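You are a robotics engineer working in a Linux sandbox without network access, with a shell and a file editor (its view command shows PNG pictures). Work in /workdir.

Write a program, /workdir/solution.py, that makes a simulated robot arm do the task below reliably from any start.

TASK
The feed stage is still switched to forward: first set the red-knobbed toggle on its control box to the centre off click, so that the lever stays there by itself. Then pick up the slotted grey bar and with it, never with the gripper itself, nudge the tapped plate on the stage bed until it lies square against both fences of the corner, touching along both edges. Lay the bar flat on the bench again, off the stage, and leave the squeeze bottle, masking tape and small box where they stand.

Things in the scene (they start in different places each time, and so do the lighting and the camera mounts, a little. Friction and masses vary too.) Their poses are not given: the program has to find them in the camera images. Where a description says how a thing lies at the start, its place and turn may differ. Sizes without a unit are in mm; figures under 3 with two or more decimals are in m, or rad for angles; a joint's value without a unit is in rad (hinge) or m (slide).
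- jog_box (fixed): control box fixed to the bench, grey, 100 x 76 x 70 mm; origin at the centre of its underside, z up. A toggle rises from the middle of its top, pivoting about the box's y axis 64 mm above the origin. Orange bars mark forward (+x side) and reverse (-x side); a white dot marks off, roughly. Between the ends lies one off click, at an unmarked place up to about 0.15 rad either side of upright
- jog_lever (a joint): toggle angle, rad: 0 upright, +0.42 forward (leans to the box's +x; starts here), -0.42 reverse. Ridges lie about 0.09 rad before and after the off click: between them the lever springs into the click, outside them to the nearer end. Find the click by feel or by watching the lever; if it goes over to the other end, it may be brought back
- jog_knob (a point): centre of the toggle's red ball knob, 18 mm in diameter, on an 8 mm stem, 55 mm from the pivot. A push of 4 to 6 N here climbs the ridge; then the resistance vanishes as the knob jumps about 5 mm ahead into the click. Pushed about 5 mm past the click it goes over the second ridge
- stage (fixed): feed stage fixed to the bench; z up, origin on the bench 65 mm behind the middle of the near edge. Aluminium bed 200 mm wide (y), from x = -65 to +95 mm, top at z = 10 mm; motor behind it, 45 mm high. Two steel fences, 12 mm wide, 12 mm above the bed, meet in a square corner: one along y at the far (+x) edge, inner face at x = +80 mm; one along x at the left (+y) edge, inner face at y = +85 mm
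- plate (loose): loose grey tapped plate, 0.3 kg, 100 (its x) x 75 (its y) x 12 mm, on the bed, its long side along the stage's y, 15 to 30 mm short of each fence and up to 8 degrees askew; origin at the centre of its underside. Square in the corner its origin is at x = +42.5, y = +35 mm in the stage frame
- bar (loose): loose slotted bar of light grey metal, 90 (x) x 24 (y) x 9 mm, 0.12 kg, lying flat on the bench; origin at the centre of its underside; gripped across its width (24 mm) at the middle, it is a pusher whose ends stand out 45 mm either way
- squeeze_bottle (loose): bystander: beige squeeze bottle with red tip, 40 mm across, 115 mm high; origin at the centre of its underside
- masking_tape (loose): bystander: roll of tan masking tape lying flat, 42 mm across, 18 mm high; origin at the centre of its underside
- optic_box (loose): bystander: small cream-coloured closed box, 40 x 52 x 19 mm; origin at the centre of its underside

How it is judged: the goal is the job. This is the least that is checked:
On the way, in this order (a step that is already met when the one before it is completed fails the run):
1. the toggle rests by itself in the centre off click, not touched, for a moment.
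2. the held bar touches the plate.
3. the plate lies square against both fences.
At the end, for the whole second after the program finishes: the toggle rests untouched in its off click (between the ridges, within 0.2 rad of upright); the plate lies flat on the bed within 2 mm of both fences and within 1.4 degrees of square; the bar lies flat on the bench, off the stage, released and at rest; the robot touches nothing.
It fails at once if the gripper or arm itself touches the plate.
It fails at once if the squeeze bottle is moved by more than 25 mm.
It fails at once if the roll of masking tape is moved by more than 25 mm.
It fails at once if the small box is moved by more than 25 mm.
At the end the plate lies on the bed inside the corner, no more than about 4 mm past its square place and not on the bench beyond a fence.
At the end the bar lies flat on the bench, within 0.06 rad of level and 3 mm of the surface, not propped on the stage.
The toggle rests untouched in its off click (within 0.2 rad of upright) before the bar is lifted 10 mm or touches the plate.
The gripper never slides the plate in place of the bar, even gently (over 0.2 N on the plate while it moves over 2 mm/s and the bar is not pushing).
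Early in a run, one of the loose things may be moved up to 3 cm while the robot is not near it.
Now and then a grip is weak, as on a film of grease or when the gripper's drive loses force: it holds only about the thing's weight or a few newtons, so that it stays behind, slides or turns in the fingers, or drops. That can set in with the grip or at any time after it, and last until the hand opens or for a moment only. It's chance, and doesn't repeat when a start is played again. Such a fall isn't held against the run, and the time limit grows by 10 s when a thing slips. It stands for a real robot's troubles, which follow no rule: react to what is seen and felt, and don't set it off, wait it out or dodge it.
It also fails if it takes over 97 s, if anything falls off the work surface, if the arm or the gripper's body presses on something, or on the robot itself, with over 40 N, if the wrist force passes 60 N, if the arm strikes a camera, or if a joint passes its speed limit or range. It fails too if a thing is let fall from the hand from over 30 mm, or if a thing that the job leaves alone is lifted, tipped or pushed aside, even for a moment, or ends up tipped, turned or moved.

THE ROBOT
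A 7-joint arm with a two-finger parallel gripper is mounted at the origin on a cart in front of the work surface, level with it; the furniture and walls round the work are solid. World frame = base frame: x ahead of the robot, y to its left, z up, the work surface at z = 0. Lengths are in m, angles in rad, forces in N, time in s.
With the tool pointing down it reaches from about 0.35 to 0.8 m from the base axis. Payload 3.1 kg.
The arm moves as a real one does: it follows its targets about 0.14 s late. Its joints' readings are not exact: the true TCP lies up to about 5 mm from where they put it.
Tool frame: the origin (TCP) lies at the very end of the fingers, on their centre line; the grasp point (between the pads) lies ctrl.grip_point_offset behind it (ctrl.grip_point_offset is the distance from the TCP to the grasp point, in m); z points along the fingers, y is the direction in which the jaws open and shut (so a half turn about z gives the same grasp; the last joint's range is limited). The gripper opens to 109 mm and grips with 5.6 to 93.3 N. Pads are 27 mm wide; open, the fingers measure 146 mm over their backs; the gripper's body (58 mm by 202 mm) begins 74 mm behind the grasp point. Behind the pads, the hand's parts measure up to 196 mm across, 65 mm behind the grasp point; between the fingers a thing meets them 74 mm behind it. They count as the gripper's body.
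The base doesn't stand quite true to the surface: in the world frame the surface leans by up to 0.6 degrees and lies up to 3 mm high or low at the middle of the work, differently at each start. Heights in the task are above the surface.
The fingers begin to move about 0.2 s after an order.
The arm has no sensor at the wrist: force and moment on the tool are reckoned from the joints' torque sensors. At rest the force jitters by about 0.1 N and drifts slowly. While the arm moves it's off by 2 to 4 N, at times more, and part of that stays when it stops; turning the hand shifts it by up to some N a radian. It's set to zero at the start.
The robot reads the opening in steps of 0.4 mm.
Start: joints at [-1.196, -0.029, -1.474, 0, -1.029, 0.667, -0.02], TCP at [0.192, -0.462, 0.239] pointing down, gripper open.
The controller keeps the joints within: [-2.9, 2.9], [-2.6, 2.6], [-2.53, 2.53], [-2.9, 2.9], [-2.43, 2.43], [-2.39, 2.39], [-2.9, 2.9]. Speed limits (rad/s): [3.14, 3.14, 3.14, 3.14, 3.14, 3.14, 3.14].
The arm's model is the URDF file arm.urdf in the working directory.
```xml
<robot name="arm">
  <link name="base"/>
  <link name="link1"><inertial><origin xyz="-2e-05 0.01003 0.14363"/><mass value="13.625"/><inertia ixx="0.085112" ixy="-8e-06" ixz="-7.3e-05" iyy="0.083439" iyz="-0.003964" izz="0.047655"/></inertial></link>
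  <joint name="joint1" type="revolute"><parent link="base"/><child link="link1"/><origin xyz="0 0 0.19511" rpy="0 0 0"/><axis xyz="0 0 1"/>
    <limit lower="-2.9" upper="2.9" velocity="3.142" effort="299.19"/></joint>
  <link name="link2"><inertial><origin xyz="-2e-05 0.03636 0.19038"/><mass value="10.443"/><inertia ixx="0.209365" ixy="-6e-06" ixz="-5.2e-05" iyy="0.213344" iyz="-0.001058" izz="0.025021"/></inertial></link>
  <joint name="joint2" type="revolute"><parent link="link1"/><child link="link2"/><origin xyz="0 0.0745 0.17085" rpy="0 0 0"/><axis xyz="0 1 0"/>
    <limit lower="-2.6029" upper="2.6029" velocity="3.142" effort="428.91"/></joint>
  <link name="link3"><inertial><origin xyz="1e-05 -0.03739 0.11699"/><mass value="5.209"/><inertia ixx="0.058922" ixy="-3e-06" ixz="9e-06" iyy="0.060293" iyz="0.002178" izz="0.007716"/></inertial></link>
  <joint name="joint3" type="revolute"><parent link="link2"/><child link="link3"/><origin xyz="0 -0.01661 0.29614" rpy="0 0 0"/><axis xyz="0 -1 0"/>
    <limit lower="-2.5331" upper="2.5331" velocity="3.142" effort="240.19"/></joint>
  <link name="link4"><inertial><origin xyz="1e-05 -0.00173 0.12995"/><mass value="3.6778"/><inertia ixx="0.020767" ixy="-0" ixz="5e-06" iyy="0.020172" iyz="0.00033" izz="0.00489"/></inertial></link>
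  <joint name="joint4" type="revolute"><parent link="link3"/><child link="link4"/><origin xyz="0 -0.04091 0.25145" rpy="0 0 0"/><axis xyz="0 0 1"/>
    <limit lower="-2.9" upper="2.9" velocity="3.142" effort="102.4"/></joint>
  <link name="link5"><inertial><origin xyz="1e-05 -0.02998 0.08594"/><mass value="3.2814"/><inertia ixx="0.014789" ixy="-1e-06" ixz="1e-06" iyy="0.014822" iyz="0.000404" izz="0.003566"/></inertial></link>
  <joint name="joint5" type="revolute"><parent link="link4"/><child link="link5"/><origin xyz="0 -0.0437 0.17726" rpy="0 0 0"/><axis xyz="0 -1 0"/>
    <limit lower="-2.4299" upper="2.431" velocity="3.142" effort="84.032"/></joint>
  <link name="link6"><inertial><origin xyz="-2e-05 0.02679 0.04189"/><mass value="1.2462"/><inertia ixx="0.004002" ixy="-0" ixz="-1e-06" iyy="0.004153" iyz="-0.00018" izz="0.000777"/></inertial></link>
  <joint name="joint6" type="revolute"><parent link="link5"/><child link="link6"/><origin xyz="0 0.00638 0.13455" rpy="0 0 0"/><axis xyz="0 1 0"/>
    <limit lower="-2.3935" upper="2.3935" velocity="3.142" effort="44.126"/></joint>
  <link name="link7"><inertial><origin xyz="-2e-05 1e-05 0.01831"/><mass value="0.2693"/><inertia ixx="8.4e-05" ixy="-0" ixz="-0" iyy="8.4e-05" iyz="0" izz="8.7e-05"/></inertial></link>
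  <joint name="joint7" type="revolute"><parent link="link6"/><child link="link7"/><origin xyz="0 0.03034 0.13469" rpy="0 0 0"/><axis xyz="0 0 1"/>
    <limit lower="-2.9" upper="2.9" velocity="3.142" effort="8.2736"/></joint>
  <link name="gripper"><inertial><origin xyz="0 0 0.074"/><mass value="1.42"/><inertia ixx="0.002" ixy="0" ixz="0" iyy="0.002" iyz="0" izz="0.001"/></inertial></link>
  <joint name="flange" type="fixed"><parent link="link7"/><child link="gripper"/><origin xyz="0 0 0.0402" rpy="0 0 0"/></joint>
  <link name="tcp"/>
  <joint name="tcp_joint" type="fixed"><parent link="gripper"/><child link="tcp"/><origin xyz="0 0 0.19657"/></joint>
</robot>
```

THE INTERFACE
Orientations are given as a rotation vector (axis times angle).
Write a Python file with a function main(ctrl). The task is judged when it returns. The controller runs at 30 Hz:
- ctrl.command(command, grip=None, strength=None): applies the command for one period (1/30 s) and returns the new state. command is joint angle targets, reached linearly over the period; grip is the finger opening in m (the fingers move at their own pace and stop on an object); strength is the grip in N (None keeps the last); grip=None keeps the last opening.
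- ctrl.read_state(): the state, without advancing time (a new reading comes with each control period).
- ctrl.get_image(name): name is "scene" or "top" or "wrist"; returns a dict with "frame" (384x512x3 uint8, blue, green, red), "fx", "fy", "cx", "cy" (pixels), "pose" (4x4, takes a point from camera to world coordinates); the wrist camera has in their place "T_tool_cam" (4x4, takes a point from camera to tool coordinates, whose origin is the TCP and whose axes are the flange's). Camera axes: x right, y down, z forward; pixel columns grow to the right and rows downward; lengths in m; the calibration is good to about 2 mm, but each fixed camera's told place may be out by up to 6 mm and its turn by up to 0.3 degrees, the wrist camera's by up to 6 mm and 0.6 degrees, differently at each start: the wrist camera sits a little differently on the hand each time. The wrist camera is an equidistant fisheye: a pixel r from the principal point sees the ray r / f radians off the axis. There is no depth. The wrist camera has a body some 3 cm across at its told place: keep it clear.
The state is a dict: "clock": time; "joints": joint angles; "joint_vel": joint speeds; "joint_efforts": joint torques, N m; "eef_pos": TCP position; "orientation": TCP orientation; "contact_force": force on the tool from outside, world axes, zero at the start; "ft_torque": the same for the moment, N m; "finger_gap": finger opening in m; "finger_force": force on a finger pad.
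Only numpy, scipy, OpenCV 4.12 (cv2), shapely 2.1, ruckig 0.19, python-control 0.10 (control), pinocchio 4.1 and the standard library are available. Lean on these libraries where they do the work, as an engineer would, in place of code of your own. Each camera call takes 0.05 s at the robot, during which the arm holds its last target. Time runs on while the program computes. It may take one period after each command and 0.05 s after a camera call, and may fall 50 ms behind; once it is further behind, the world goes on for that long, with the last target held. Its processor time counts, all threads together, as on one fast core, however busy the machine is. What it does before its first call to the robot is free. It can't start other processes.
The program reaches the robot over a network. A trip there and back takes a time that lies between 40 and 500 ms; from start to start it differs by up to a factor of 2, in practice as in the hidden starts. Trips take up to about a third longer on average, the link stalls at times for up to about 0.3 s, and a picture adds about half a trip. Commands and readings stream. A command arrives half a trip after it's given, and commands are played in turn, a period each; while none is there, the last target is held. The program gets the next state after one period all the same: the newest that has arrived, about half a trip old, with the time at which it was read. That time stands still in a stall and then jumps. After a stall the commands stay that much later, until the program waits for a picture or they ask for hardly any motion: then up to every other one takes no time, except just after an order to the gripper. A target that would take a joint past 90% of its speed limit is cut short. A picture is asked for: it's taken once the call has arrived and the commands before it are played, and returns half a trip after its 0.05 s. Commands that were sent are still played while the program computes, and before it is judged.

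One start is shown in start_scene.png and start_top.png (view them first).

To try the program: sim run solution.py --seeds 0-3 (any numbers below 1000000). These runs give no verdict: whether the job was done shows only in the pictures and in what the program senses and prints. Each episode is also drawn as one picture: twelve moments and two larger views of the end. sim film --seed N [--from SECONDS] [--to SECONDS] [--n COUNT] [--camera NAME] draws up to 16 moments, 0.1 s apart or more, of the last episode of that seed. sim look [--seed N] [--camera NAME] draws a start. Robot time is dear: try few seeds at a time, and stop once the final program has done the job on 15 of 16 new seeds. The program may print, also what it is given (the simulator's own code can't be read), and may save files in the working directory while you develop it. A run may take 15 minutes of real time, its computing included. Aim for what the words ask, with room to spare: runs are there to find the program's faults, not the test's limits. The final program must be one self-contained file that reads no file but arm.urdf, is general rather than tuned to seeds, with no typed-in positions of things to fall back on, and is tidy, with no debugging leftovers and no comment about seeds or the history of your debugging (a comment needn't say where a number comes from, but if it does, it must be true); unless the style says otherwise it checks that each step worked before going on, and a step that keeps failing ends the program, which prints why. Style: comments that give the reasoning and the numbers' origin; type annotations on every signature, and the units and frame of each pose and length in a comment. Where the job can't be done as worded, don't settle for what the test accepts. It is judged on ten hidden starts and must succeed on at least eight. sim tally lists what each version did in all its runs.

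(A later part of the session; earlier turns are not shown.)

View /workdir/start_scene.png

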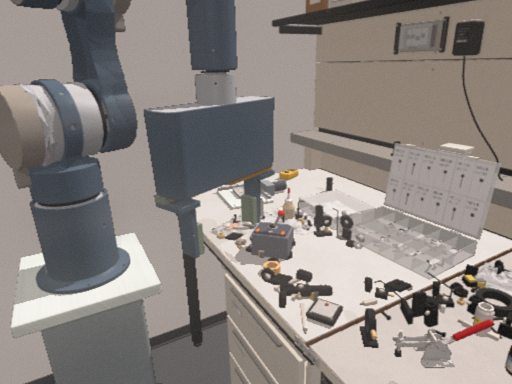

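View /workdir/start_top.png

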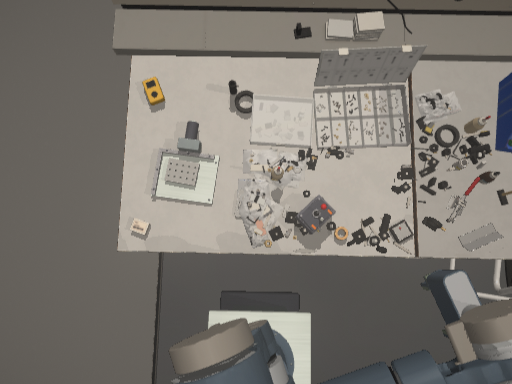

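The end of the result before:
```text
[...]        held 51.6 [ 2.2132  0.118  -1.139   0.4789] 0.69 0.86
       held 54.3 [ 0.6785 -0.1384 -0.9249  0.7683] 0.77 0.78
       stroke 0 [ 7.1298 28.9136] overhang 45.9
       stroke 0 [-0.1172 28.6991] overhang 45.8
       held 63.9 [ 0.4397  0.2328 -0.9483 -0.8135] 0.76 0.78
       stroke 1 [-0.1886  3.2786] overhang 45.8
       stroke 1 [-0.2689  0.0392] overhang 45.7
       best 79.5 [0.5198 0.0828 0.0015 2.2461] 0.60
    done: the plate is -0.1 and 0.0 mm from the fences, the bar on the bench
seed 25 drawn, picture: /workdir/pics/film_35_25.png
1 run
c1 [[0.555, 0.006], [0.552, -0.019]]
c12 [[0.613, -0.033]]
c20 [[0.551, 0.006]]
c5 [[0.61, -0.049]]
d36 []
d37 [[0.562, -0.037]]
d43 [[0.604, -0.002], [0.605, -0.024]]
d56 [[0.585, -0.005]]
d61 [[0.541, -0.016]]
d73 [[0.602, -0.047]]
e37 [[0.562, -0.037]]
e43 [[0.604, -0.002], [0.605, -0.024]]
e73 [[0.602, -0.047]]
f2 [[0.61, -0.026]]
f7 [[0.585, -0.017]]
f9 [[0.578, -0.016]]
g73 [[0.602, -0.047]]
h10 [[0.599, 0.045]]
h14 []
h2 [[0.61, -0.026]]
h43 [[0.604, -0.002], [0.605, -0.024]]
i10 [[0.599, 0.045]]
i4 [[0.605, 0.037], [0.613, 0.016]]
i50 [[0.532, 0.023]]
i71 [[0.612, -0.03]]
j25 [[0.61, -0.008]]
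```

```bash
cd /workdir; cat dev/p1_vision.py dev/p2_job.py | grep -v -e "print('   " -e "^def robot_clock" | python -c "
import sys,re; print(re.sub(r'\n{4,}','\n\n\n',sys.stdin.read()),end='')" > solution.py; wc solution.py; awk 'length>110' solution.py | wc -l; sed -n '/^# -* the robot/,$p' solution.py | head -330
```

```bash
cd /workdir; sleep 1; sed -n '/^# -* the robot/,$p' solution.py | tail -n +331; sed -n 1,50p solution.py
```

```text
 1097  7641 58592 solution.py
4
# ---------------------------------------------------------------- the robot

TOOL_TO_HAND = np.diag([-1.0, 1.0, -1.0, 1.0])  # a half turn about y; its own inverse
GRIP_FORCE = 25.0  # N: ample for pushes of 10 N, yet the bar gives way before the wrist's 60 N


def turnable(hand: Array) -> bool:
    """Whether joint 7 (range 2.9), which takes up the yaw less the bearing, allows a hand pose."""
    return abs(wrap(hand[3] - np.arctan2(hand[1], hand[0]))) < 2.75


class Robot:
    """Moves the upright hand along Cartesian paths, and takes pictures."""

    def __init__(self, ctrl: Any) -> None:
        self.model = pin.buildModelFromUrdf("arm.urdf")
        self.data = self.model.createData()
        self.tcp = self.model.getFrameId("tcp")
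        self.ctrl = ctrl
        self.state = ctrl.read_state()
        self.joints = np.array(self.state["joints"])  # the last joint target
        self.target = self.pose  # the last hand pose commanded
        self.opening: float | None = None  # m, the order to the fingers
        self.correction = np.eye(4)  # takes the wrist camera's told pose to its true one, hand frame
        self.last_held = self.pose  # the hand's pose when it last had the bar's width between the pads

    def hand(self, joints: ArrayLike) -> Array:
        """The hand frame (4x4, to world) at the given joint angles."""
        pin.framesForwardKinematics(self.model, self.data, np.asarray(joints))
        return self.data.oMf[self.tcp].homogeneous @ TOOL_TO_HAND

    @property
    def pose(self) -> Array:
        """The hand's measured pose."""
        hand = self.hand(self.state["joints"])
        return np.r_[hand[:3, 3], np.arctan2(hand[1, 0], hand[0, 0])]

    @property
    def force(self) -> Array:
        """N, world axes. It drifts by 10 N as the hand turns, so only changes mean anything."""
        return np.array(self.state["contact_force"])

    @property
    def holds_bar(self) -> bool:
        return abs(self.state["finger_gap"] - BAR_WIDTH) < 3 * MM

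    def solve(self, pose: Array) -> Array:
        """Joint angles for a hand pose, next to the last ones, with the forearm roll kept at zero."""
        joints = self.joints.copy()
        for _ in range(30):
            hand = self.hand(joints)
            error = np.r_[pose[:3] - hand[:3, 3], pin.log3(rot_z(pose[3]) @ hand[:3, :3].T), -joints[3]]
            if np.abs(error).max() < 1e-5 and np.all(np.abs(joints) < self.model.upperPositionLimit - 0.02):
                return joints
            jacobian = pin.computeFrameJacobian(self.model, self.data, joints, self.tcp,
                                                pin.LOCAL_WORLD_ALIGNED)
            jacobian = np.vstack([jacobian, np.eye(7)[3]])
            joints += jacobian.T @ np.linalg.solve(jacobian @ jacobian.T + 1e-5 * np.eye(7), error)
        raise Failure(f"the hand cannot reach {np.round(pose, 3)}")

    def step(self, pose: Array) -> None:
        """Command a hand pose for one period."""
        self.joints, self.target = self.solve(pose), np.array(pose)
        self.state = self.ctrl.command(self.joints, grip=self.opening, strength=GRIP_FORCE)
        if self.holds_bar:
            self.last_held = self.pose

    def move(self, goal: Array, via: Array | None = None, speed: float = 0.45) -> None:
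        """Go to a hand pose at up to speed (m/s), straight or bowed toward via (world x, y in m)."""
        start, bearing = self.target, np.arctan2(goal[1], goal[0])
        goal = np.r_[goal[:3], bearing + wrap(goal[3] - bearing)]  # the turn that joint 7 can make
        middle = (start + goal) / 2
        if via is not None:
            middle[:2] = via
        # A quadratic Bezier curve; its steeper end sets the limits on the path parameter.
        length = 2 * max(np.linalg.norm((middle - end)[:3]) for end in (start, goal)) + 1e-6
        turn = abs(goal[3] - start[3]) + 1e-6
        plan = ruckig.InputParameter(1)
        plan.current_position, plan.target_position = [0.0], [1.0]
        plan.max_velocity = [min(speed / length, 1.5 / turn)]  # with joint 1's share, joint 7 < 2.8 rad/s
        # The arm strays 4 mm from its path per m/s^2, so the slow moves near things are gentle too.
        plan.max_acceleration = [min(2.2 * speed / length, 4.0 / turn)]
        plan.max_jerk = [5 * plan.max_acceleration[0]]
        timing = ruckig.Trajectory(1)
        ruckig.Ruckig(1).calculate(plan, timing)
        for t in np.arange(PERIOD, timing.duration + PERIOD, PERIOD):
            s = timing.at_time(min(t, timing.duration))[0][0]
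            self.step((1 - s) ** 2 * start + 2 * s * (1 - s) * middle + s ** 2 * goal)

    def move_to_height(self, z: float, speed: float = 0.45) -> None:
        """Go straight up or down to a TCP height (m, world)."""
        self.move(np.r_[self.target[:2], z, self.target[3]], speed=speed)

    def feel_along(self, poses: Sequence[Array], stop: Callable[[], bool]) -> bool:
        """Play hand poses, one a period, until stop() holds; returns whether it did."""
        for pose in poses:
            clock = self.state["clock"]
            self.step(pose)
            while self.state["clock"] == clock:  # the link has stalled: do not go on blind
                self.step(pose)
            if stop():
                return True
        return False

    def creep(self, goal: Array, speed: float, stop: Callable[[], bool]) -> bool:
        """Go straight to a hand pose at a steady speed (m/s) until stop() holds."""
        goal = np.r_[goal[:3], self.target[3] + wrap(goal[3] - self.target[3])]
        count = int(np.ceil(np.linalg.norm((goal - self.target)[:3]) / (speed * PERIOD)))
        return self.feel_along(np.linspace(self.target, goal, count + 1)[1:], stop)

    def settle(self) -> None:
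        """Wait, for a second at most, until the arm has caught up with its target and is at rest."""
        for i in range(30):
            before = self.state
            self.step(self.target)
            moved = np.linalg.norm(self.state["eef_pos"] - before["eef_pos"])
            at_rest = moved < 3 * MM * (self.state["clock"] - before["clock"])
            if i > 3 and at_rest and np.linalg.norm(self.state["eef_pos"] - self.target[:3]) < 2.5 * MM:
                return

    def set_fingers(self, opening: float) -> None:
        """Order an opening (m) and wait until the fingers have reached it or stopped on something."""
        self.opening = opening
        start, gaps = self.state["clock"], []
        while self.state["clock"] - start < 1.5:
            self.feel_along([self.target], lambda: False)
            gaps.append(self.state["finger_gap"])
            blocked = len(gaps) > 3 and gaps[0] - gaps[-1] > MM and np.ptp(gaps[-4:]) < 0.5 * MM
            if blocked or abs(gaps[-1] - opening) < 1.5 * MM:
                return

    def picture(self, name: str) -> View:
        """A picture from a fixed camera, or from the wrist camera with its pose in the hand frame."""
        image = self.ctrl.get_image(name)
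        self.state = self.ctrl.read_state()
        on_wrist = name == "wrist"
        pose = self.correction @ TOOL_TO_HAND @ image["T_tool_cam"] if on_wrist else image["pose"]
        return View(image["frame"].astype(np.float32), np.array([image["fx"], image["fy"]]),
                    np.array([image["cx"], image["cy"]]), pose, on_wrist,
                    np.ones(image["frame"].shape[:2], np.float32))

    def look(self) -> View:
        """A wrist picture taken at rest, with its pose in the world."""
        self.settle()
        view = self.picture("wrist")
        hand = self.hand(self.state["joints"])
        view.pose = hand @ view.pose
        view.clear = unblocked(view, hand, self.state["finger_gap"])
        return view

    def calibrate(self) -> bool:
        """Correct the wrist camera's told pose by where it sees the open fingers."""
        view = self.picture("wrist")
        seen, support = locate(view, fingers(self.state["finger_gap"]), np.zeros(4), 9 * MM, 0.0, 6 * MM)
        if support < 0.6:
            return False
        error = pin.SE3(rot_z(seen[3]), seen[:3])
        self.correction = error.inverse().homogeneous @ self.correction
        return True


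# ---------------------------------------------------------------- the job

WORK_CENTRE, WORK_REACH = np.array([0.575, 0.0, 0.0, 0.0]), 0.45  # covers the arm's 0.35 to 0.8 m
TRAVEL_Z = 0.17  # m, TCP above the bench: clears the knob (0.128), the tallest thing on it
CARRY_Z = 0.055  # m, TCP above the bench: a short fall, yet the hand's body clears the bottle
PUSH_Z = BED_Z + 0.0055  # m, TCP above the bench: the bar clears the bed and meets 7 mm of the plate
KNOB_OPENING = 0.045  # m: room for the knob to jump ahead between the pads
BAR_OPENING = 0.042  # m: 9 mm to spare on each side of the bar
PLATE_MARGIN = 0.007  # m that the fingers always keep from the plate as it was last seen
SEATED_GAP = 0.001  # m: half of what the job allows, and twice the camera's scatter
# The arm gives 1 mm per 9 N and takes 0.3 s to stop, so touching at this speed presses under 20 N.
TOUCH_SPEED = 0.006  # m/s
LOWER_SPEED = 0.035  # m/s, with the bar, where no contact is expected
LAST_SEARCH = 88.0  # s: a search begun later would end after the 97 s allowed
# Likeness in practice pictures: 0.45 to 0.8 for a bar in plain sight, 0.3 to 0.65 for one half under
# clutter; for other things under 0.5 in a single picture and under 0.33 in the mean of several.
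BAR_PLAIN, BAR_LIKELY, BAR_FAINT = 0.45, 0.33, 0.22
MIN_OVERHANG = 0.034  # m from the TCP to the bar's front end, below which it is gripped afresh


class Slip(Exception):
    """The bar is no longer in the hand, or no longer lies well enough in it."""


@dataclass
class Candidate:
    """A pose at which the bar may lie."""

    pose: Array
    ratings: list[float | None]  # its likeness in each picture so far

    def merit(self, views: list[View]) -> float:
        """The mean likeness; the newest picture alone may decide, as the bar can have been moved."""
        self.ratings += [bar_likeness(view, *refine(view, BAR, self.pose, 1 * MM))
                         for view in views[len(self.ratings):]]
        rated = [rating for rating in self.ratings if rating is not None]
        return max(np.mean(rated or [0.0]), (self.ratings[-1] or 0.0) - 0.12)


class Job:
    """The task's steps, and what is known about the scene (poses in the world frame)."""

    def __init__(self, ctrl: Any) -> None:
        self.robot = Robot(ctrl)
        self.grip_depth = ctrl.grip_point_offset  # m from the TCP to the middle of the pads
        top = self.robot.picture("top")
        self.box = self.spot_box(top)
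        self.plate = self.spot_plate(top)
        self.stage = shifted(self.plate, *-PLATE_START)
        self.tall: list[Array] = []  # world x, y (m) of the bottle's tip, the knob and other red things
        self.note_tall(top)
        self.rest: Array | None = None  # the bar's first pose: a place known to be flat and free
        self.views: list[View] = []  # wrist pictures since the bar was last gripped
        self.refuted: list[Array] = []  # world x, y (m) of supposed bars that proved to be none
        self.overhang = BAR_HALF  # m from the TCP to the held bar's front end

    # ------------------------------------------------------------ rough places

    @staticmethod
    def spot_box(top: View) -> Array:
        """The control box's rough pose: its markings are sought round each knob-sized red patch."""
        found = [search(top, BOX, np.r_[top.onto(top.eye + top.ray(pixel), PIVOT_Z + LEVER)[:2], 0, 0],
                        0.03, np.pi, 2 * MM)[0] for pixel, area in red_blobs(top) if area > 8]
        pose, score = max(found, key=lambda candidate: candidate[1], default=(None, 0.0))
        if score < 0.35:
            raise Failure("the top camera does not show the control box")
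        return pose

    @staticmethod
    def spot_plate(top: View) -> Array:
        """The plate's rough pose from its grid of holes; the stage faces the robot, more or less."""
        pose, score = search(top, HOLE_DOTS, shifted(WORK_CENTRE, z=BED_Z), WORK_REACH, np.pi / 4, 2 * MM)[0]
        if score < 0.4:
            raise Failure("the top camera does not show the plate")
        return pose

    def note_tall(self, view: View) -> None:
        """Treat every red patch as the bottle's tip; a new sighting replaces an older one nearby."""
        for pixel, area in red_blobs(view):
            if area >= (6 if view.fisheye else 1):
                place = view.onto(view.eye + view.ray(pixel), self.stage[2] + BOTTLE_HEIGHT - 5 * MM)[:2]
                self.tall = [old for old in self.tall if np.linalg.norm(old - place) > 0.05] + [place]

    def near_tall(self, shape: geometry.base.BaseGeometry, margin: float) -> bool:
        """Whether a shape (world, m, from above) comes within margin (m) of the bottle or the box."""
        things = [geometry.Point(place).buffer(BOTTLE_RADIUS) for place in self.tall]
        return any(shape.distance(thing) <= margin for thing in things + [footprint(self.box, *BOX_HALF)])

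    # ------------------------------------------------------------ the toggle

    def knob(self, angle: ArrayLike) -> Array:
        """The knob's centre (world, m) at lever angles."""
        local = np.stack([LEVER * np.sin(angle), np.zeros_like(angle), PIVOT_Z + LEVER * np.cos(angle)], -1)
        return to_world(self.box, local)

    def lever_angle(self, view: View) -> float:
        """The lever angle that puts the knob on a red patch of the picture."""
        angles = np.linspace(-0.6, 0.6, 241)
        track = view.project(self.knob(angles))
        for pixel, area in red_blobs(view):
            distances = np.linalg.norm(track - pixel, axis=1)
            if area > 60 and distances.min() < 12:
                return float(angles[distances.argmin()])
        raise Failure("the wrist camera does not show the knob")

    def push_lever(self, angle: float, heading: float) -> None:
        """Push the knob from its end toward the other with a pad's face, until it jumps ahead."""
        robot, side = self.robot, np.sign(angle)

        def touching(at: float) -> Array:
            """The hand pose in which the pad just touches the knob at a lever angle."""
            offset = [side * (KNOB_RADIUS - KNOB_OPENING / 2), 0, -self.grip_depth]
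            return np.r_[self.knob(at) + rot_z(self.box[3]) @ offset, heading]

        peak = 0.0

        def clicked() -> bool:
            # The reading is half the push: under 0.8 N on the way, about 3 N on the ridge, then none.
            nonlocal peak
            peak = max(peak, robot.state["finger_force"])
            return (peak > 1.4 and robot.state["finger_force"] < 0.5) or peak > 10

        first = angle + side * 4 * MM / LEVER
        robot.opening = KNOB_OPENING
        robot.move(np.r_[touching(first)[:2], robot.target[2:]])
        robot.move(touching(first), speed=0.15)
        robot.settle()
        # At 8 mm/s the 0.3 s that a stop takes uses a quarter of the 10 mm between the ridges.
        angles = np.arange(first, -side * LEVER_OFF, -side * 8 * MM * PERIOD / LEVER)
        robot.feel_along([touching(at) for at in angles], clicked)
        robot.move(robot.target + np.r_[rot_z(self.box[3]) @ [side * 7 * MM, 0, 0], 0])

    def switch_off(self) -> None:
        """Set the toggle to its off click. The jaws lie along its swing, so either pad can push."""
        robot = self.robot
        bearing = np.arctan2(self.box[1], self.box[0])
        heading = bearing + wrap(self.box[3] + np.pi / 2 - bearing, np.pi)
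        calibrated = robot.calibrate()
        # Stand back 25 mm, so that the fingers do not hide the markings.
        robot.move(shifted(np.r_[to_world(self.box, [0.01, 0, TRAVEL_Z]), heading], x=-0.025))
        if not (calibrated or robot.calibrate()):
            raise Failure("the wrist camera does not show the fingers where they should be")
        view = robot.look()
        self.box, support = locate(view, BOX, self.box, 0.025, 0.15, 6 * MM)
        if support < 0.35:
            raise Failure("the wrist camera does not show the control box")
        heading = robot.target[3] + wrap(self.box[3] + np.pi / 2 - robot.target[3], np.pi)
        angle = self.lever_angle(view)
        for _ in range(4):
            self.push_lever(np.sign(angle) * LEVER_END, heading)
            angle = self.lever_angle(robot.look())
            untouched = robot.state["finger_force"] < 0.05
            robot.move_to_height(self.box[2] + TRAVEL_Z)
            if not untouched:
                angle = self.lever_angle(robot.look())
            if abs(angle) < LEVER_OFF + 0.05:  # left alone, it rests only in the click or at an end
                print(f"toggle off at {angle:+.2f} rad")
                return
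        raise Failure("the toggle does not stay in its off click")

    # ------------------------------------------------------------ the stage and the plate

    @property
    def bed(self) -> geometry.Polygon:
        """The bed seen from above (world, m)."""
        return footprint(shifted(self.stage, *BED_CENTRE), *BED_HALF)

    @property
    def raised(self) -> geometry.base.BaseGeometry:
```

```text
        """Plate, fences and motor seen from above (world, m): what stands higher than the bed."""
        parts = [footprint(shifted(self.stage, x, y), *half) for x, y, *half in STAGE_PARTS]
        return geometry.GeometryCollection(parts + [footprint(self.plate, *PLATE_HALF)])

    def observe(self, view: View, expected: Array) -> bool:
        """Update stage and plate from a picture, given the plate's expected pose; False if unseen."""
        stage, stage_support = locate(view, STAGE, self.stage, 4 * MM, 0.0, 2 * MM)
        # Round marks settle the last half millimetre: long edges are biased by their shadows.
        stage, _ = refine(view, SCREWS, stage, 2 * MM)
        expected = np.r_[expected[:2], stage[2] + BED_Z, expected[3]]
        cell = np.linalg.norm(view.eye - expected[:3]) / view.focal[0]
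        near, far = (search(view, PLATE, expected, reach, 0.17, cell)[0] for reach in (0.011, 0.045))
        # One hole pitch away the plate matches almost as well, so a surprise must be clearly better.
        plate, plate_support = refine(view, PLATE, (far if far[1] > near[1] + 0.04 else near)[0], 0.05 * MM)
        plate, _ = refine(view, HOLES, plate, 0.05 * MM)  # its height is known: it lies on the bed
        if min(stage_support, plate_support) < 0.3:
            return False
        self.stage, self.plate = stage, plate
        self.note_tall(view)
        return True

    def watch_plate(self, expected: Array) -> View:
        """Look and observe, twice if need be: the hand must not go on without knowing the plate."""
        for _ in range(2):
            view = self.robot.look()
            if self.observe(view, expected):
                return view
        raise Failure("the wrist camera has lost the plate or the stage")

    def survey(self) -> None:
        """Look down on the stage and the bench before it, and fix the poses of stage and plate."""
        self.robot.opening = BAR_OPENING
        for back in (0.08, 0.13):  # m from the stage's origin; a second place moves the hand's shadow
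            self.robot.move(np.r_[to_world(self.stage, [-back, 0, 0])[:2], self.box[2] + TRAVEL_Z, self.stage[3]])
            view = self.robot.look()
            # The reach allows for the top camera's error and the plate's unknown place on the bed.
            self.stage, _ = locate(view, STAGE, self.stage, 0.05, 0.25, 6 * MM)
            if self.observe(view, shifted(self.stage, *PLATE_START)):
                self.add_view(view)
                return
        raise Failure("the wrist camera does not show the stage and the plate")

    def gaps(self) -> Array:
        """The widest gap (m) between the plate's edge and each fence: far, left."""
        plate = relative(self.stage, self.plate)
        return CORNER - plate[:2] - PLATE_HALF + PLATE_HALF[::-1] * abs(np.sin(plate[3]))

    # ------------------------------------------------------------ the bar

    def bar_height(self, bar: Array) -> float:
        """How far (m) above the bench the middle of a bar lies: flat on it, on the bed, or leaning."""
        if self.bed.contains(geometry.Point(bar[:2])):
            return BED_Z
        return 0.7 * BED_Z if self.bed.intersects(footprint(bar, BAR_HALF - 5 * MM, 0.008)) else 0.0

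    def add_view(self, view: View) -> None:
        """Keep a picture as evidence of the bar, without fences and plate, whose edges mimic it."""
        for part in self.raised.geoms:
            rim = np.array(part.buffer(3 * MM).segmentize(0.01).exterior.coords)
            pixels = view.project(np.c_[rim, np.full(len(rim), self.stage[2] + FENCE_Z)])
            cv2.fillPoly(view.clear, [np.rint(pixels).astype(np.int32)], 0)
        self.note_tall(view)
        self.views.append(view)

    def propose_bars(self, centre: Array, reach: float) -> list[Candidate]:
        """Bar-like poses in the newest picture, within reach (m) of a place (world x, y in m)."""
        view, found = self.views[-1], []
        cell = 1.2 * (view.eye[2] - self.stage[2]) / view.focal[0]
        for guess, _ in search(view, BAR_TOP, np.r_[centre, self.stage[2], 0.0], reach, np.pi / 2, cell,
                               count=int(3 + 60 * reach)):
            height = self.bar_height(guess)
            # It lies within the arm's reach, and on the stage only if it has fallen there.
            if 0.33 < np.hypot(*guess[:2]) < 0.82 and (height == 0 or self.rest is not None):
                pose, support = locate(view, BAR, shifted(guess, z=height), 8 * MM, 0.1, 1 * MM)
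                if (bar_likeness(view, pose, support) or 0.0) > BAR_FAINT:
                    found.append(Candidate(pose, []))
        return found

    def best_bar(self, candidates: list[Candidate], needed: float) -> Array | None:
        """The pose that the pictures agree on best, if it has the needed likeness."""
        best = None
        for candidate in candidates:
            merit = candidate.merit(self.views)
            refuted = any(np.linalg.norm(candidate.pose[:2] - place) < 0.02 for place in self.refuted)
            if merit > needed and (merit > BAR_PLAIN or not refuted):
                best, needed = candidate.pose, merit
        return best

    def inspect_bar(self, guess: Array, needed: float) -> Array | None:
        """Hover with a supposed bar just ahead of the fingers; its pose, if likeness is as needed."""
        robot = self.robot
        heading = self.stage[3] + np.pi / 4  # of the bar's two ends, the one nearer to both pushes
        heading += wrap(guess[3] - heading, np.pi)
        if not turnable(np.r_[guess[:3], heading]):
            heading += np.pi
        hand = shifted(np.r_[guess[:2], self.stage[2] + CARRY_Z, heading], x=-0.02)
        if robot.target[2] < hand[2] - 5 * MM:
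            robot.move_to_height(hand[2], speed=0.15)
        if self.near_tall(geometry.MultiPoint([robot.target[:2], hand[:2]]).convex_hull, 0.055):
            robot.move_to_height(self.stage[2] + TRAVEL_Z)
            robot.move(np.r_[hand[:2], robot.target[2], heading])
            if self.near_tall(footprint(hand, PAD_HALF, 0.04), 0.015):
                hand[2] = robot.target[2]
        robot.move(hand, speed=0.3)
        view = robot.look()
        if self.bar_height(guess) > 0:  # a bar that fell on the stage may have knocked the plate
            self.observe(view, self.plate)
        self.add_view(view)
        closer = Candidate(refine(view, BAR, guess, 1 * MM)[0], [])
        return self.best_bar(self.propose_bars(guess[:2], 0.04) + [closer], needed)

    def find_bar(self) -> Array:
        """Search the newest picture, then the bench from the stage outward; confirm from close by."""
        robot = self.robot
        front = shifted(self.stage, -0.19, -0.03, TRAVEL_Z)
        front[0] = max(front[0], 0.36)  # no nearer to the base than the arm reaches
        # Tiles over the arm's reach, with the hand turned, so that its shadow falls differently.
        tiles = [np.array([x, y, front[2], np.pi / 2]) for x in (0.45, 0.65) for y in (-0.35, -0.1, 0.15)]
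        tiles.sort(key=lambda tile: np.linalg.norm(tile[:2] - front[:2]))
        candidates: list[Candidate] = []
        for place in [None, front] + tiles:
            if robot.state["clock"] > LAST_SEARCH:
                break
            if place is not None:
                robot.move_to_height(place[2])
                robot.move(place)
                self.add_view(robot.look())
            centre = to_world(robot.target, [0.03, 0, 0])[:2]  # the middle of what the hand leaves in view
            candidates += self.propose_bars(centre, 0.7 * (self.views[-1].eye[2] - self.stage[2]))
            guess = self.best_bar(candidates, BAR_PLAIN if place is None else BAR_LIKELY)
            if guess is not None:  # a doubtful one has had to wait for a second picture
                bar = self.inspect_bar(guess, BAR_LIKELY)
                if bar is not None:
                    return bar
                self.refuted.append(guess[:2])
        raise Failure("the bar is nowhere to be seen")

    def refind_bar(self, laid: bool) -> Array:
        """The bar's pose after it has been laid down or lost, looking first where it left the hand."""
        self.robot.opening = BAR_OPENING
        guess = shifted(self.robot.last_held, x=self.overhang - BAR_HALF)
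        guess[2] = self.stage[2] + self.bar_height(guess)
        bar = self.inspect_bar(guess, BAR_FAINT if laid else BAR_PLAIN)
        return self.find_bar() if bar is None else bar

    def plan_grasp(self, bar: Array) -> tuple[Array, float, float]:
        """A hand pose at the surface, an opening (m) and the overhang (m), with all else left clear."""
        on_bench = self.bar_height(bar) == 0
        heading = self.robot.target[3] + wrap(bar[3] - self.robot.target[3], np.pi)
        for behind in (0.0, 0.006, 0.012, 0.018):  # off the middle only if it must be
            for yaw in (heading, heading + np.pi):
                for opening in (BAR_OPENING, BAR_WIDTH + 8 * MM):
                    hand = shifted(np.r_[bar[:2], self.stage[2], yaw], x=-behind)
                    tips = footprint(hand, PAD_HALF, opening / 2 + FINGER_THICKNESS)
                    over_bed = tips.distance(self.bed) < 2 * MM
                    if (turnable(hand) and tips.distance(self.raised) > 4 * MM
                            and not (on_bench and over_bed)
                            and not self.near_tall(footprint(hand, *BODY_HALF), 0.0)):
                        return shifted(hand, z=BED_Z * over_bed), opening, BAR_HALF + behind
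        raise Failure("there is no room for the hand at the bar")

    def lower(self, z: float, speed: float) -> bool:
        """Lower the hand to z (m, world) at a speed (m/s); returns whether it met something first."""
        robot = self.robot
        robot.settle()
        force = robot.force[2]

        def touched() -> bool:
            if robot.opening > 0:  # empty pads feel a touch sooner than the arm does
                return robot.state["finger_force"] > 0.3 or robot.force[2] - force > 6
            self.check_grip()  # else the fingers would come down on the fallen bar
            return robot.force[2] - force > 6

        return robot.creep(np.r_[robot.target[:2], z, robot.target[3]], speed, touched)

    def pick_up(self, bar: Array) -> None:
        """Grip the bar across its middle, with the fingertips 1 mm above what it lies on."""
        robot = self.robot
        hand, robot.opening, self.overhang = self.plan_grasp(bar)
        robot.move(np.r_[hand[:2], robot.target[2], hand[3]], speed=0.2)
        robot.move(shifted(hand, z=7 * MM), speed=0.12)
        if not self.lower(hand[2] - 12 * MM, TOUCH_SPEED):
            raise Failure("the fingers find no surface under the bar")
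        surface = robot.pose[2]
        robot.move_to_height(surface + 1 * MM, speed=0.1)
        robot.set_fingers(0.0)
        robot.last_held = hand
        if robot.holds_bar:
            self.views = []
        else:
            self.refuted.append(bar[:2])
        if self.rest is None and robot.holds_bar:
            self.rest = np.r_[bar[:2], surface, hand[3]]
            away = to_local(self.stage, bar[:3]) * [1, 1, 0] @ rot_z(self.stage[3]).T
            while footprint(self.rest, BAR_HALF, BAR_WIDTH / 2).distance(self.bed) < 8 * MM:
                self.rest[:3] += MM * away / np.linalg.norm(away)  # leave room to lay it down
        robot.move_to_height(self.stage[2] + CARRY_Z, speed=0.12)
        self.check_grip(robot.look())
        if 0 < self.bar_height(bar) < BED_Z:
            raise Slip("the bar was leaning on the bed and is held aslant")

    def check_grip(self, view: View | None = None) -> None:
        """Raise Slip unless the bar is between the pads and stands out far enough ahead."""
        if not self.robot.holds_bar:
            raise Slip("the bar is not in the hand")
        if view is not None:
            hand = self.robot.pose
            believed = shifted(hand, x=self.overhang - BAR_HALF, z=-MM)
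            seen, support = locate(view, BAR, believed, 0.025, 0.0, 0.5 * MM)
            # In the hand's shadow the bar's end is faint: only a clearly better fit overrules.
            if support > refine(view, BAR, believed, 0.5 * MM)[1] + 0.1:
                self.overhang = BAR_HALF + relative(hand, seen)[0]
            if self.overhang < MIN_OVERHANG:
                raise Slip("the bar has slid back in the fingers")

    def carry(self, goal: Array) -> None:
        """Take the bar to above a hand pose, round the plate, so that it cannot fall onto it."""
        robot = self.robot
        outward = (robot.target[:2] + goal[:2]) / 2 - self.plate[:2]
        via = self.plate[:2] + outward * max(1.0, 0.16 / np.linalg.norm(outward))
        swept = geometry.MultiPoint([robot.target[:2], (via + self.plate[:2] + outward) / 2, goal[:2]]).convex_hull
        z = self.stage[2] + (TRAVEL_Z if self.near_tall(swept, BAR_HALF + 0.015) else CARRY_Z)
        if robot.target[2] < z - 0.01:
            robot.move_to_height(z, speed=0.15)
        self.check_grip()
        robot.move(np.r_[goal[:2], z, goal[3]], via, speed=0.3)
        if z > self.stage[2] + CARRY_Z:
            robot.move_to_height(self.stage[2] + CARRY_Z, speed=0.2)
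        self.check_grip()

    def lay_down(self) -> None:
        """Put the bar back where it first lay, let go and rise."""
        robot = self.robot
        hand = shifted(self.rest, x=BAR_HALF - self.overhang)
        self.carry(hand)
        if self.lower(hand[2] + BED_Z, LOWER_SPEED):  # an end hangs low: ease off and go on gently
            robot.move_to_height(robot.pose[2] + 3 * MM, speed=0.1)
        self.lower(hand[2] + 0.5 * MM, TOUCH_SPEED)
        robot.set_fingers(BAR_OPENING)
        robot.move_to_height(self.stage[2] + CARRY_Z, speed=0.15)

    # ------------------------------------------------------------ pushing

    def plate_face(self, axis: int, across: float, width: float) -> float:
        """How far along a push (m) the plate begins, in a lane of half width (m) round a line."""
        plate = footprint(relative(self.push_frame(axis), self.plate), *PLATE_HALF)
        return plate.intersection(geometry.box(-1, across - width, 1, across + width)).bounds[0]

    def push_frame(self, axis: int) -> Array:
        """The stage's frame turned so that x points at a fence (0: far, 1: left), at pushing height."""
        return shifted(self.stage, z=PUSH_Z, yaw=axis * np.pi / 2)

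    def plan_push(self, axis: int) -> tuple[Array, float]:
        """The hand pose from which a push starts, and the path's sideways slope toward the left."""
        frame = self.push_frame(axis)
        # Pushing the lagging side turns the plate square on the way, so it cannot wedge on a corner.
        skew = relative(self.stage, self.plate)[3]
        across, slope = to_local(frame, self.plate[:3])[1] + np.clip(0.09 * skew, -0.015, 0.015), 0.0
        if self.gaps()[1 - axis] < 4 * MM:
            # Off centre the push turns the plate's front into the fence that it already touches,
            # while a slanting path drags its back there too.
            side = 1 - 2 * axis
            across, slope = across - side * 8 * MM, side * 0.04
        ahead = self.plate_face(axis, across, BAR_WIDTH / 2) - max(self.overhang, BAR_HALF) - 8 * MM
        return shifted(frame, ahead, across), slope

    def stroke(self, axis: int, slope: float) -> bool:
        """Push toward a fence; returns whether the stroke was long enough to press the plate home.

        It ends where the fingers would still be clear of the plate had the bar slid right back.
        """
        robot, frame = self.robot, self.push_frame(axis)
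        start = relative(frame, robot.target)
        seat = CORNER[axis] - 2 * PLATE_HALF[axis] - self.overhang
        limit = self.plate_face(axis, start[1], BAR_WIDTH / 2 + FINGER_THICKNESS + 5 * MM) - PAD_HALF - PLATE_MARGIN
        forward = rot_z(frame[3])[:, 0]
        # Briskly to just short of the seat, then slowly into it; moving shifts the force by up to 4 N.
        for end, speed, most in ((seat - 3 * MM, 20 * MM, 10.0), (seat + 2 * MM, 5 * MM, 6.0)):
            end, force = min(end, limit), robot.force
            if end > relative(frame, robot.target)[0] + 0.1 * MM:
                goal = shifted(frame, end, start[1] + slope * (end - start[0]), start[2])
                if robot.creep(goal, speed, lambda: (force - robot.force) @ forward > most or not robot.holds_bar):
                    return True
        return limit > seat + 1 * MM

    def drive(self, axis: int, slope: float) -> None:
        """Stroke by stroke, with a look after each, bring the plate up to a fence."""
        for _ in range(4):
            home = self.stroke(axis, slope)
            frame = self.push_frame(axis)
            ahead, across = relative(frame, self.robot.target)[:2]
            pushed = max(ahead + self.overhang - self.plate_face(axis, across, MM), 0.0)
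            self.watch_plate(self.plate + np.r_[rot_z(frame[3]) @ [pushed, 0, 0], 0])
            ahead, across = relative(self.push_frame(axis), self.robot.pose)[:2]
            # The plate lies at the bar's tip now, which tells whether the bar has slid back.
            self.overhang = min(self.plate_face(axis, across, MM) - ahead, self.overhang + 4 * MM)
            if home and self.gaps()[axis] < SEATED_GAP:
                return
            self.check_grip()
            if self.overhang < MIN_OVERHANG:
                raise Slip("the bar has slid back in the fingers")

    def push(self, axis: int) -> None:
        """Push the plate against one fence (0: far, 1: left), then draw back and inspect it."""
        robot = self.robot
        self.carry(self.plan_push(axis)[0])
        self.check_grip(self.watch_plate(self.plate))
        hand, slope = self.plan_push(axis)
        if self.near_tall(footprint(hand, *BODY_HALF), 0.0):
            raise Failure("the bottle stands where the hand must be to push")
        robot.move(np.r_[hand[:2], robot.target[2], hand[3]], speed=0.2)
        try:
            if self.lower(hand[2], LOWER_SPEED):
                robot.move_to_height(robot.pose[2] + 2 * MM, speed=0.1)
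                raise Slip("the bar hangs low in the fingers")
            self.drive(axis, slope)
        finally:
            if robot.holds_bar:  # leave the plate before rising; empty fingers could drag a fallen bar
                robot.move(shifted(robot.target, x=-8 * MM), speed=0.1)
            robot.move_to_height(self.stage[2] + CARRY_Z + 0.015, speed=0.15)
        self.watch_plate(self.plate)  # from up here both fences are in view

    def square_plate(self) -> None:
        """Push toward the fences in turn, the far one first, until the plate touches both."""
        for _ in range(4):
            gaps = self.gaps()
            if gaps.max() >= SEATED_GAP:
                self.push(0 if gaps[0] > min(gaps[1], 4 * MM) else 1)
        if self.gaps().max() >= SEATED_GAP:
            raise Failure(f"the plate stays {self.gaps().max() / MM:.1f} mm from a fence")

    # ------------------------------------------------------------ the whole

    def put_away(self) -> bool:
        """Lay the bar down if it is still held; returns False if it was lost before or on the way."""
        if not self.robot.holds_bar:
            return False
        try:
            self.lay_down()
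        except Slip as slip:
            print(f"{slip}: it fell on its way back")
            return False
        return True

    def run(self) -> None:
        self.switch_off()
        self.survey()
        bar = self.find_bar()
        for _ in range(5):
            try:
                self.pick_up(bar)
                self.square_plate()
            except Slip as slip:
                print(f"{slip}: it will be gripped afresh")
            finally:  # even a failure does not leave the bar in the hand
                laid = self.put_away()
            bar = self.refind_bar(laid)
            if self.gaps().max() < SEATED_GAP and self.bar_height(bar) == 0:
                far, left = self.gaps() / MM
                print(f"done: the plate is {far:.1f} and {left:.1f} mm from the fences, the bar on the bench")
                return
        raise Failure("the bar keeps slipping")


def main(ctrl: Any) -> None:
    cv2.setNumThreads(1)  # processor time counts over all threads
    try:
        Job(ctrl).run()
    except Failure as failure:
        print(f"stopped: {failure}")
"""Switch the feed stage off, then square the plate in its corner with the slotted bar.

The top camera gives rough places; the wrist camera, calibrated on the robot's own fingers,
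gives the exact ones; the toggle's click and the height of the bench are found by feel.

Conventions. Lengths are in m, angles in rad, forces in N and times in s, except in the edge
models, which are written in mm. A *pose* is [x, y, z, yaw] of an upright frame (z up), in the
world frame as the joint readings give it unless a comment says otherwise. The *hand frame* is
the upright frame at the TCP whose x axis points to the wrist camera's side and whose y axis
runs along the jaws' travel.
"""
from __future__ import annotations

from dataclasses import dataclass
from typing import Any, Callable, Sequence

import cv2
import numpy as np
import pinocchio as pin
import ruckig
from numpy.typing import ArrayLike
from scipy import fft, ndimage
from shapely import geometry

Array = np.ndarray
MM = 1e-3
PERIOD = 1 / 30  # s, one control period

# Sizes from the task description (m, each in its own thing's frame).
PIVOT_Z, LEVER, KNOB_RADIUS = 0.064, 0.055, 0.009
LEVER_END, LEVER_OFF = 0.42, 0.2  # rad: the end positions; the most that "off" may lean
BOX_HALF = (0.050, 0.038)
BED_Z, FENCE_Z = 0.010, 0.022
BED_CENTRE, BED_HALF = (0.015, 0.0), (0.080, 0.100)
# Centre x, y and half sizes of the far fence, the left fence and the motor (measured in pictures).
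STAGE_PARTS = ((0.086, 0.006, 0.006, 0.091), (0.016, 0.091, 0.076, 0.006), (0.145, 0.0, 0.050, 0.035))
CORNER = np.array([0.080, 0.085])  # the fences' inner faces, stage x and y
PLATE_HALF = np.array([0.0375, 0.050])  # along the stage's x and y
PLATE_START = np.array([0.018, 0.011, BED_Z])  # stage frame: about the middle of its start range
BAR_HALF, BAR_WIDTH, BAR_HEIGHT = 0.045, 0.024, 0.009
BOTTLE_RADIUS, BOTTLE_HEIGHT = 0.020, 0.115
PAD_HALF, FINGER_THICKNESS = 0.0135, 0.0185  # 27 mm pads; (146 - 109) / 2 mm
BODY_HALF = (0.029, 0.101)  # the gripper's body, hand x and y
BODY_Z = 0.076  # the hand's wide parts begin this far above the TCP


class Failure(Exception):
    """A step that cannot be completed; the message says why."""
```

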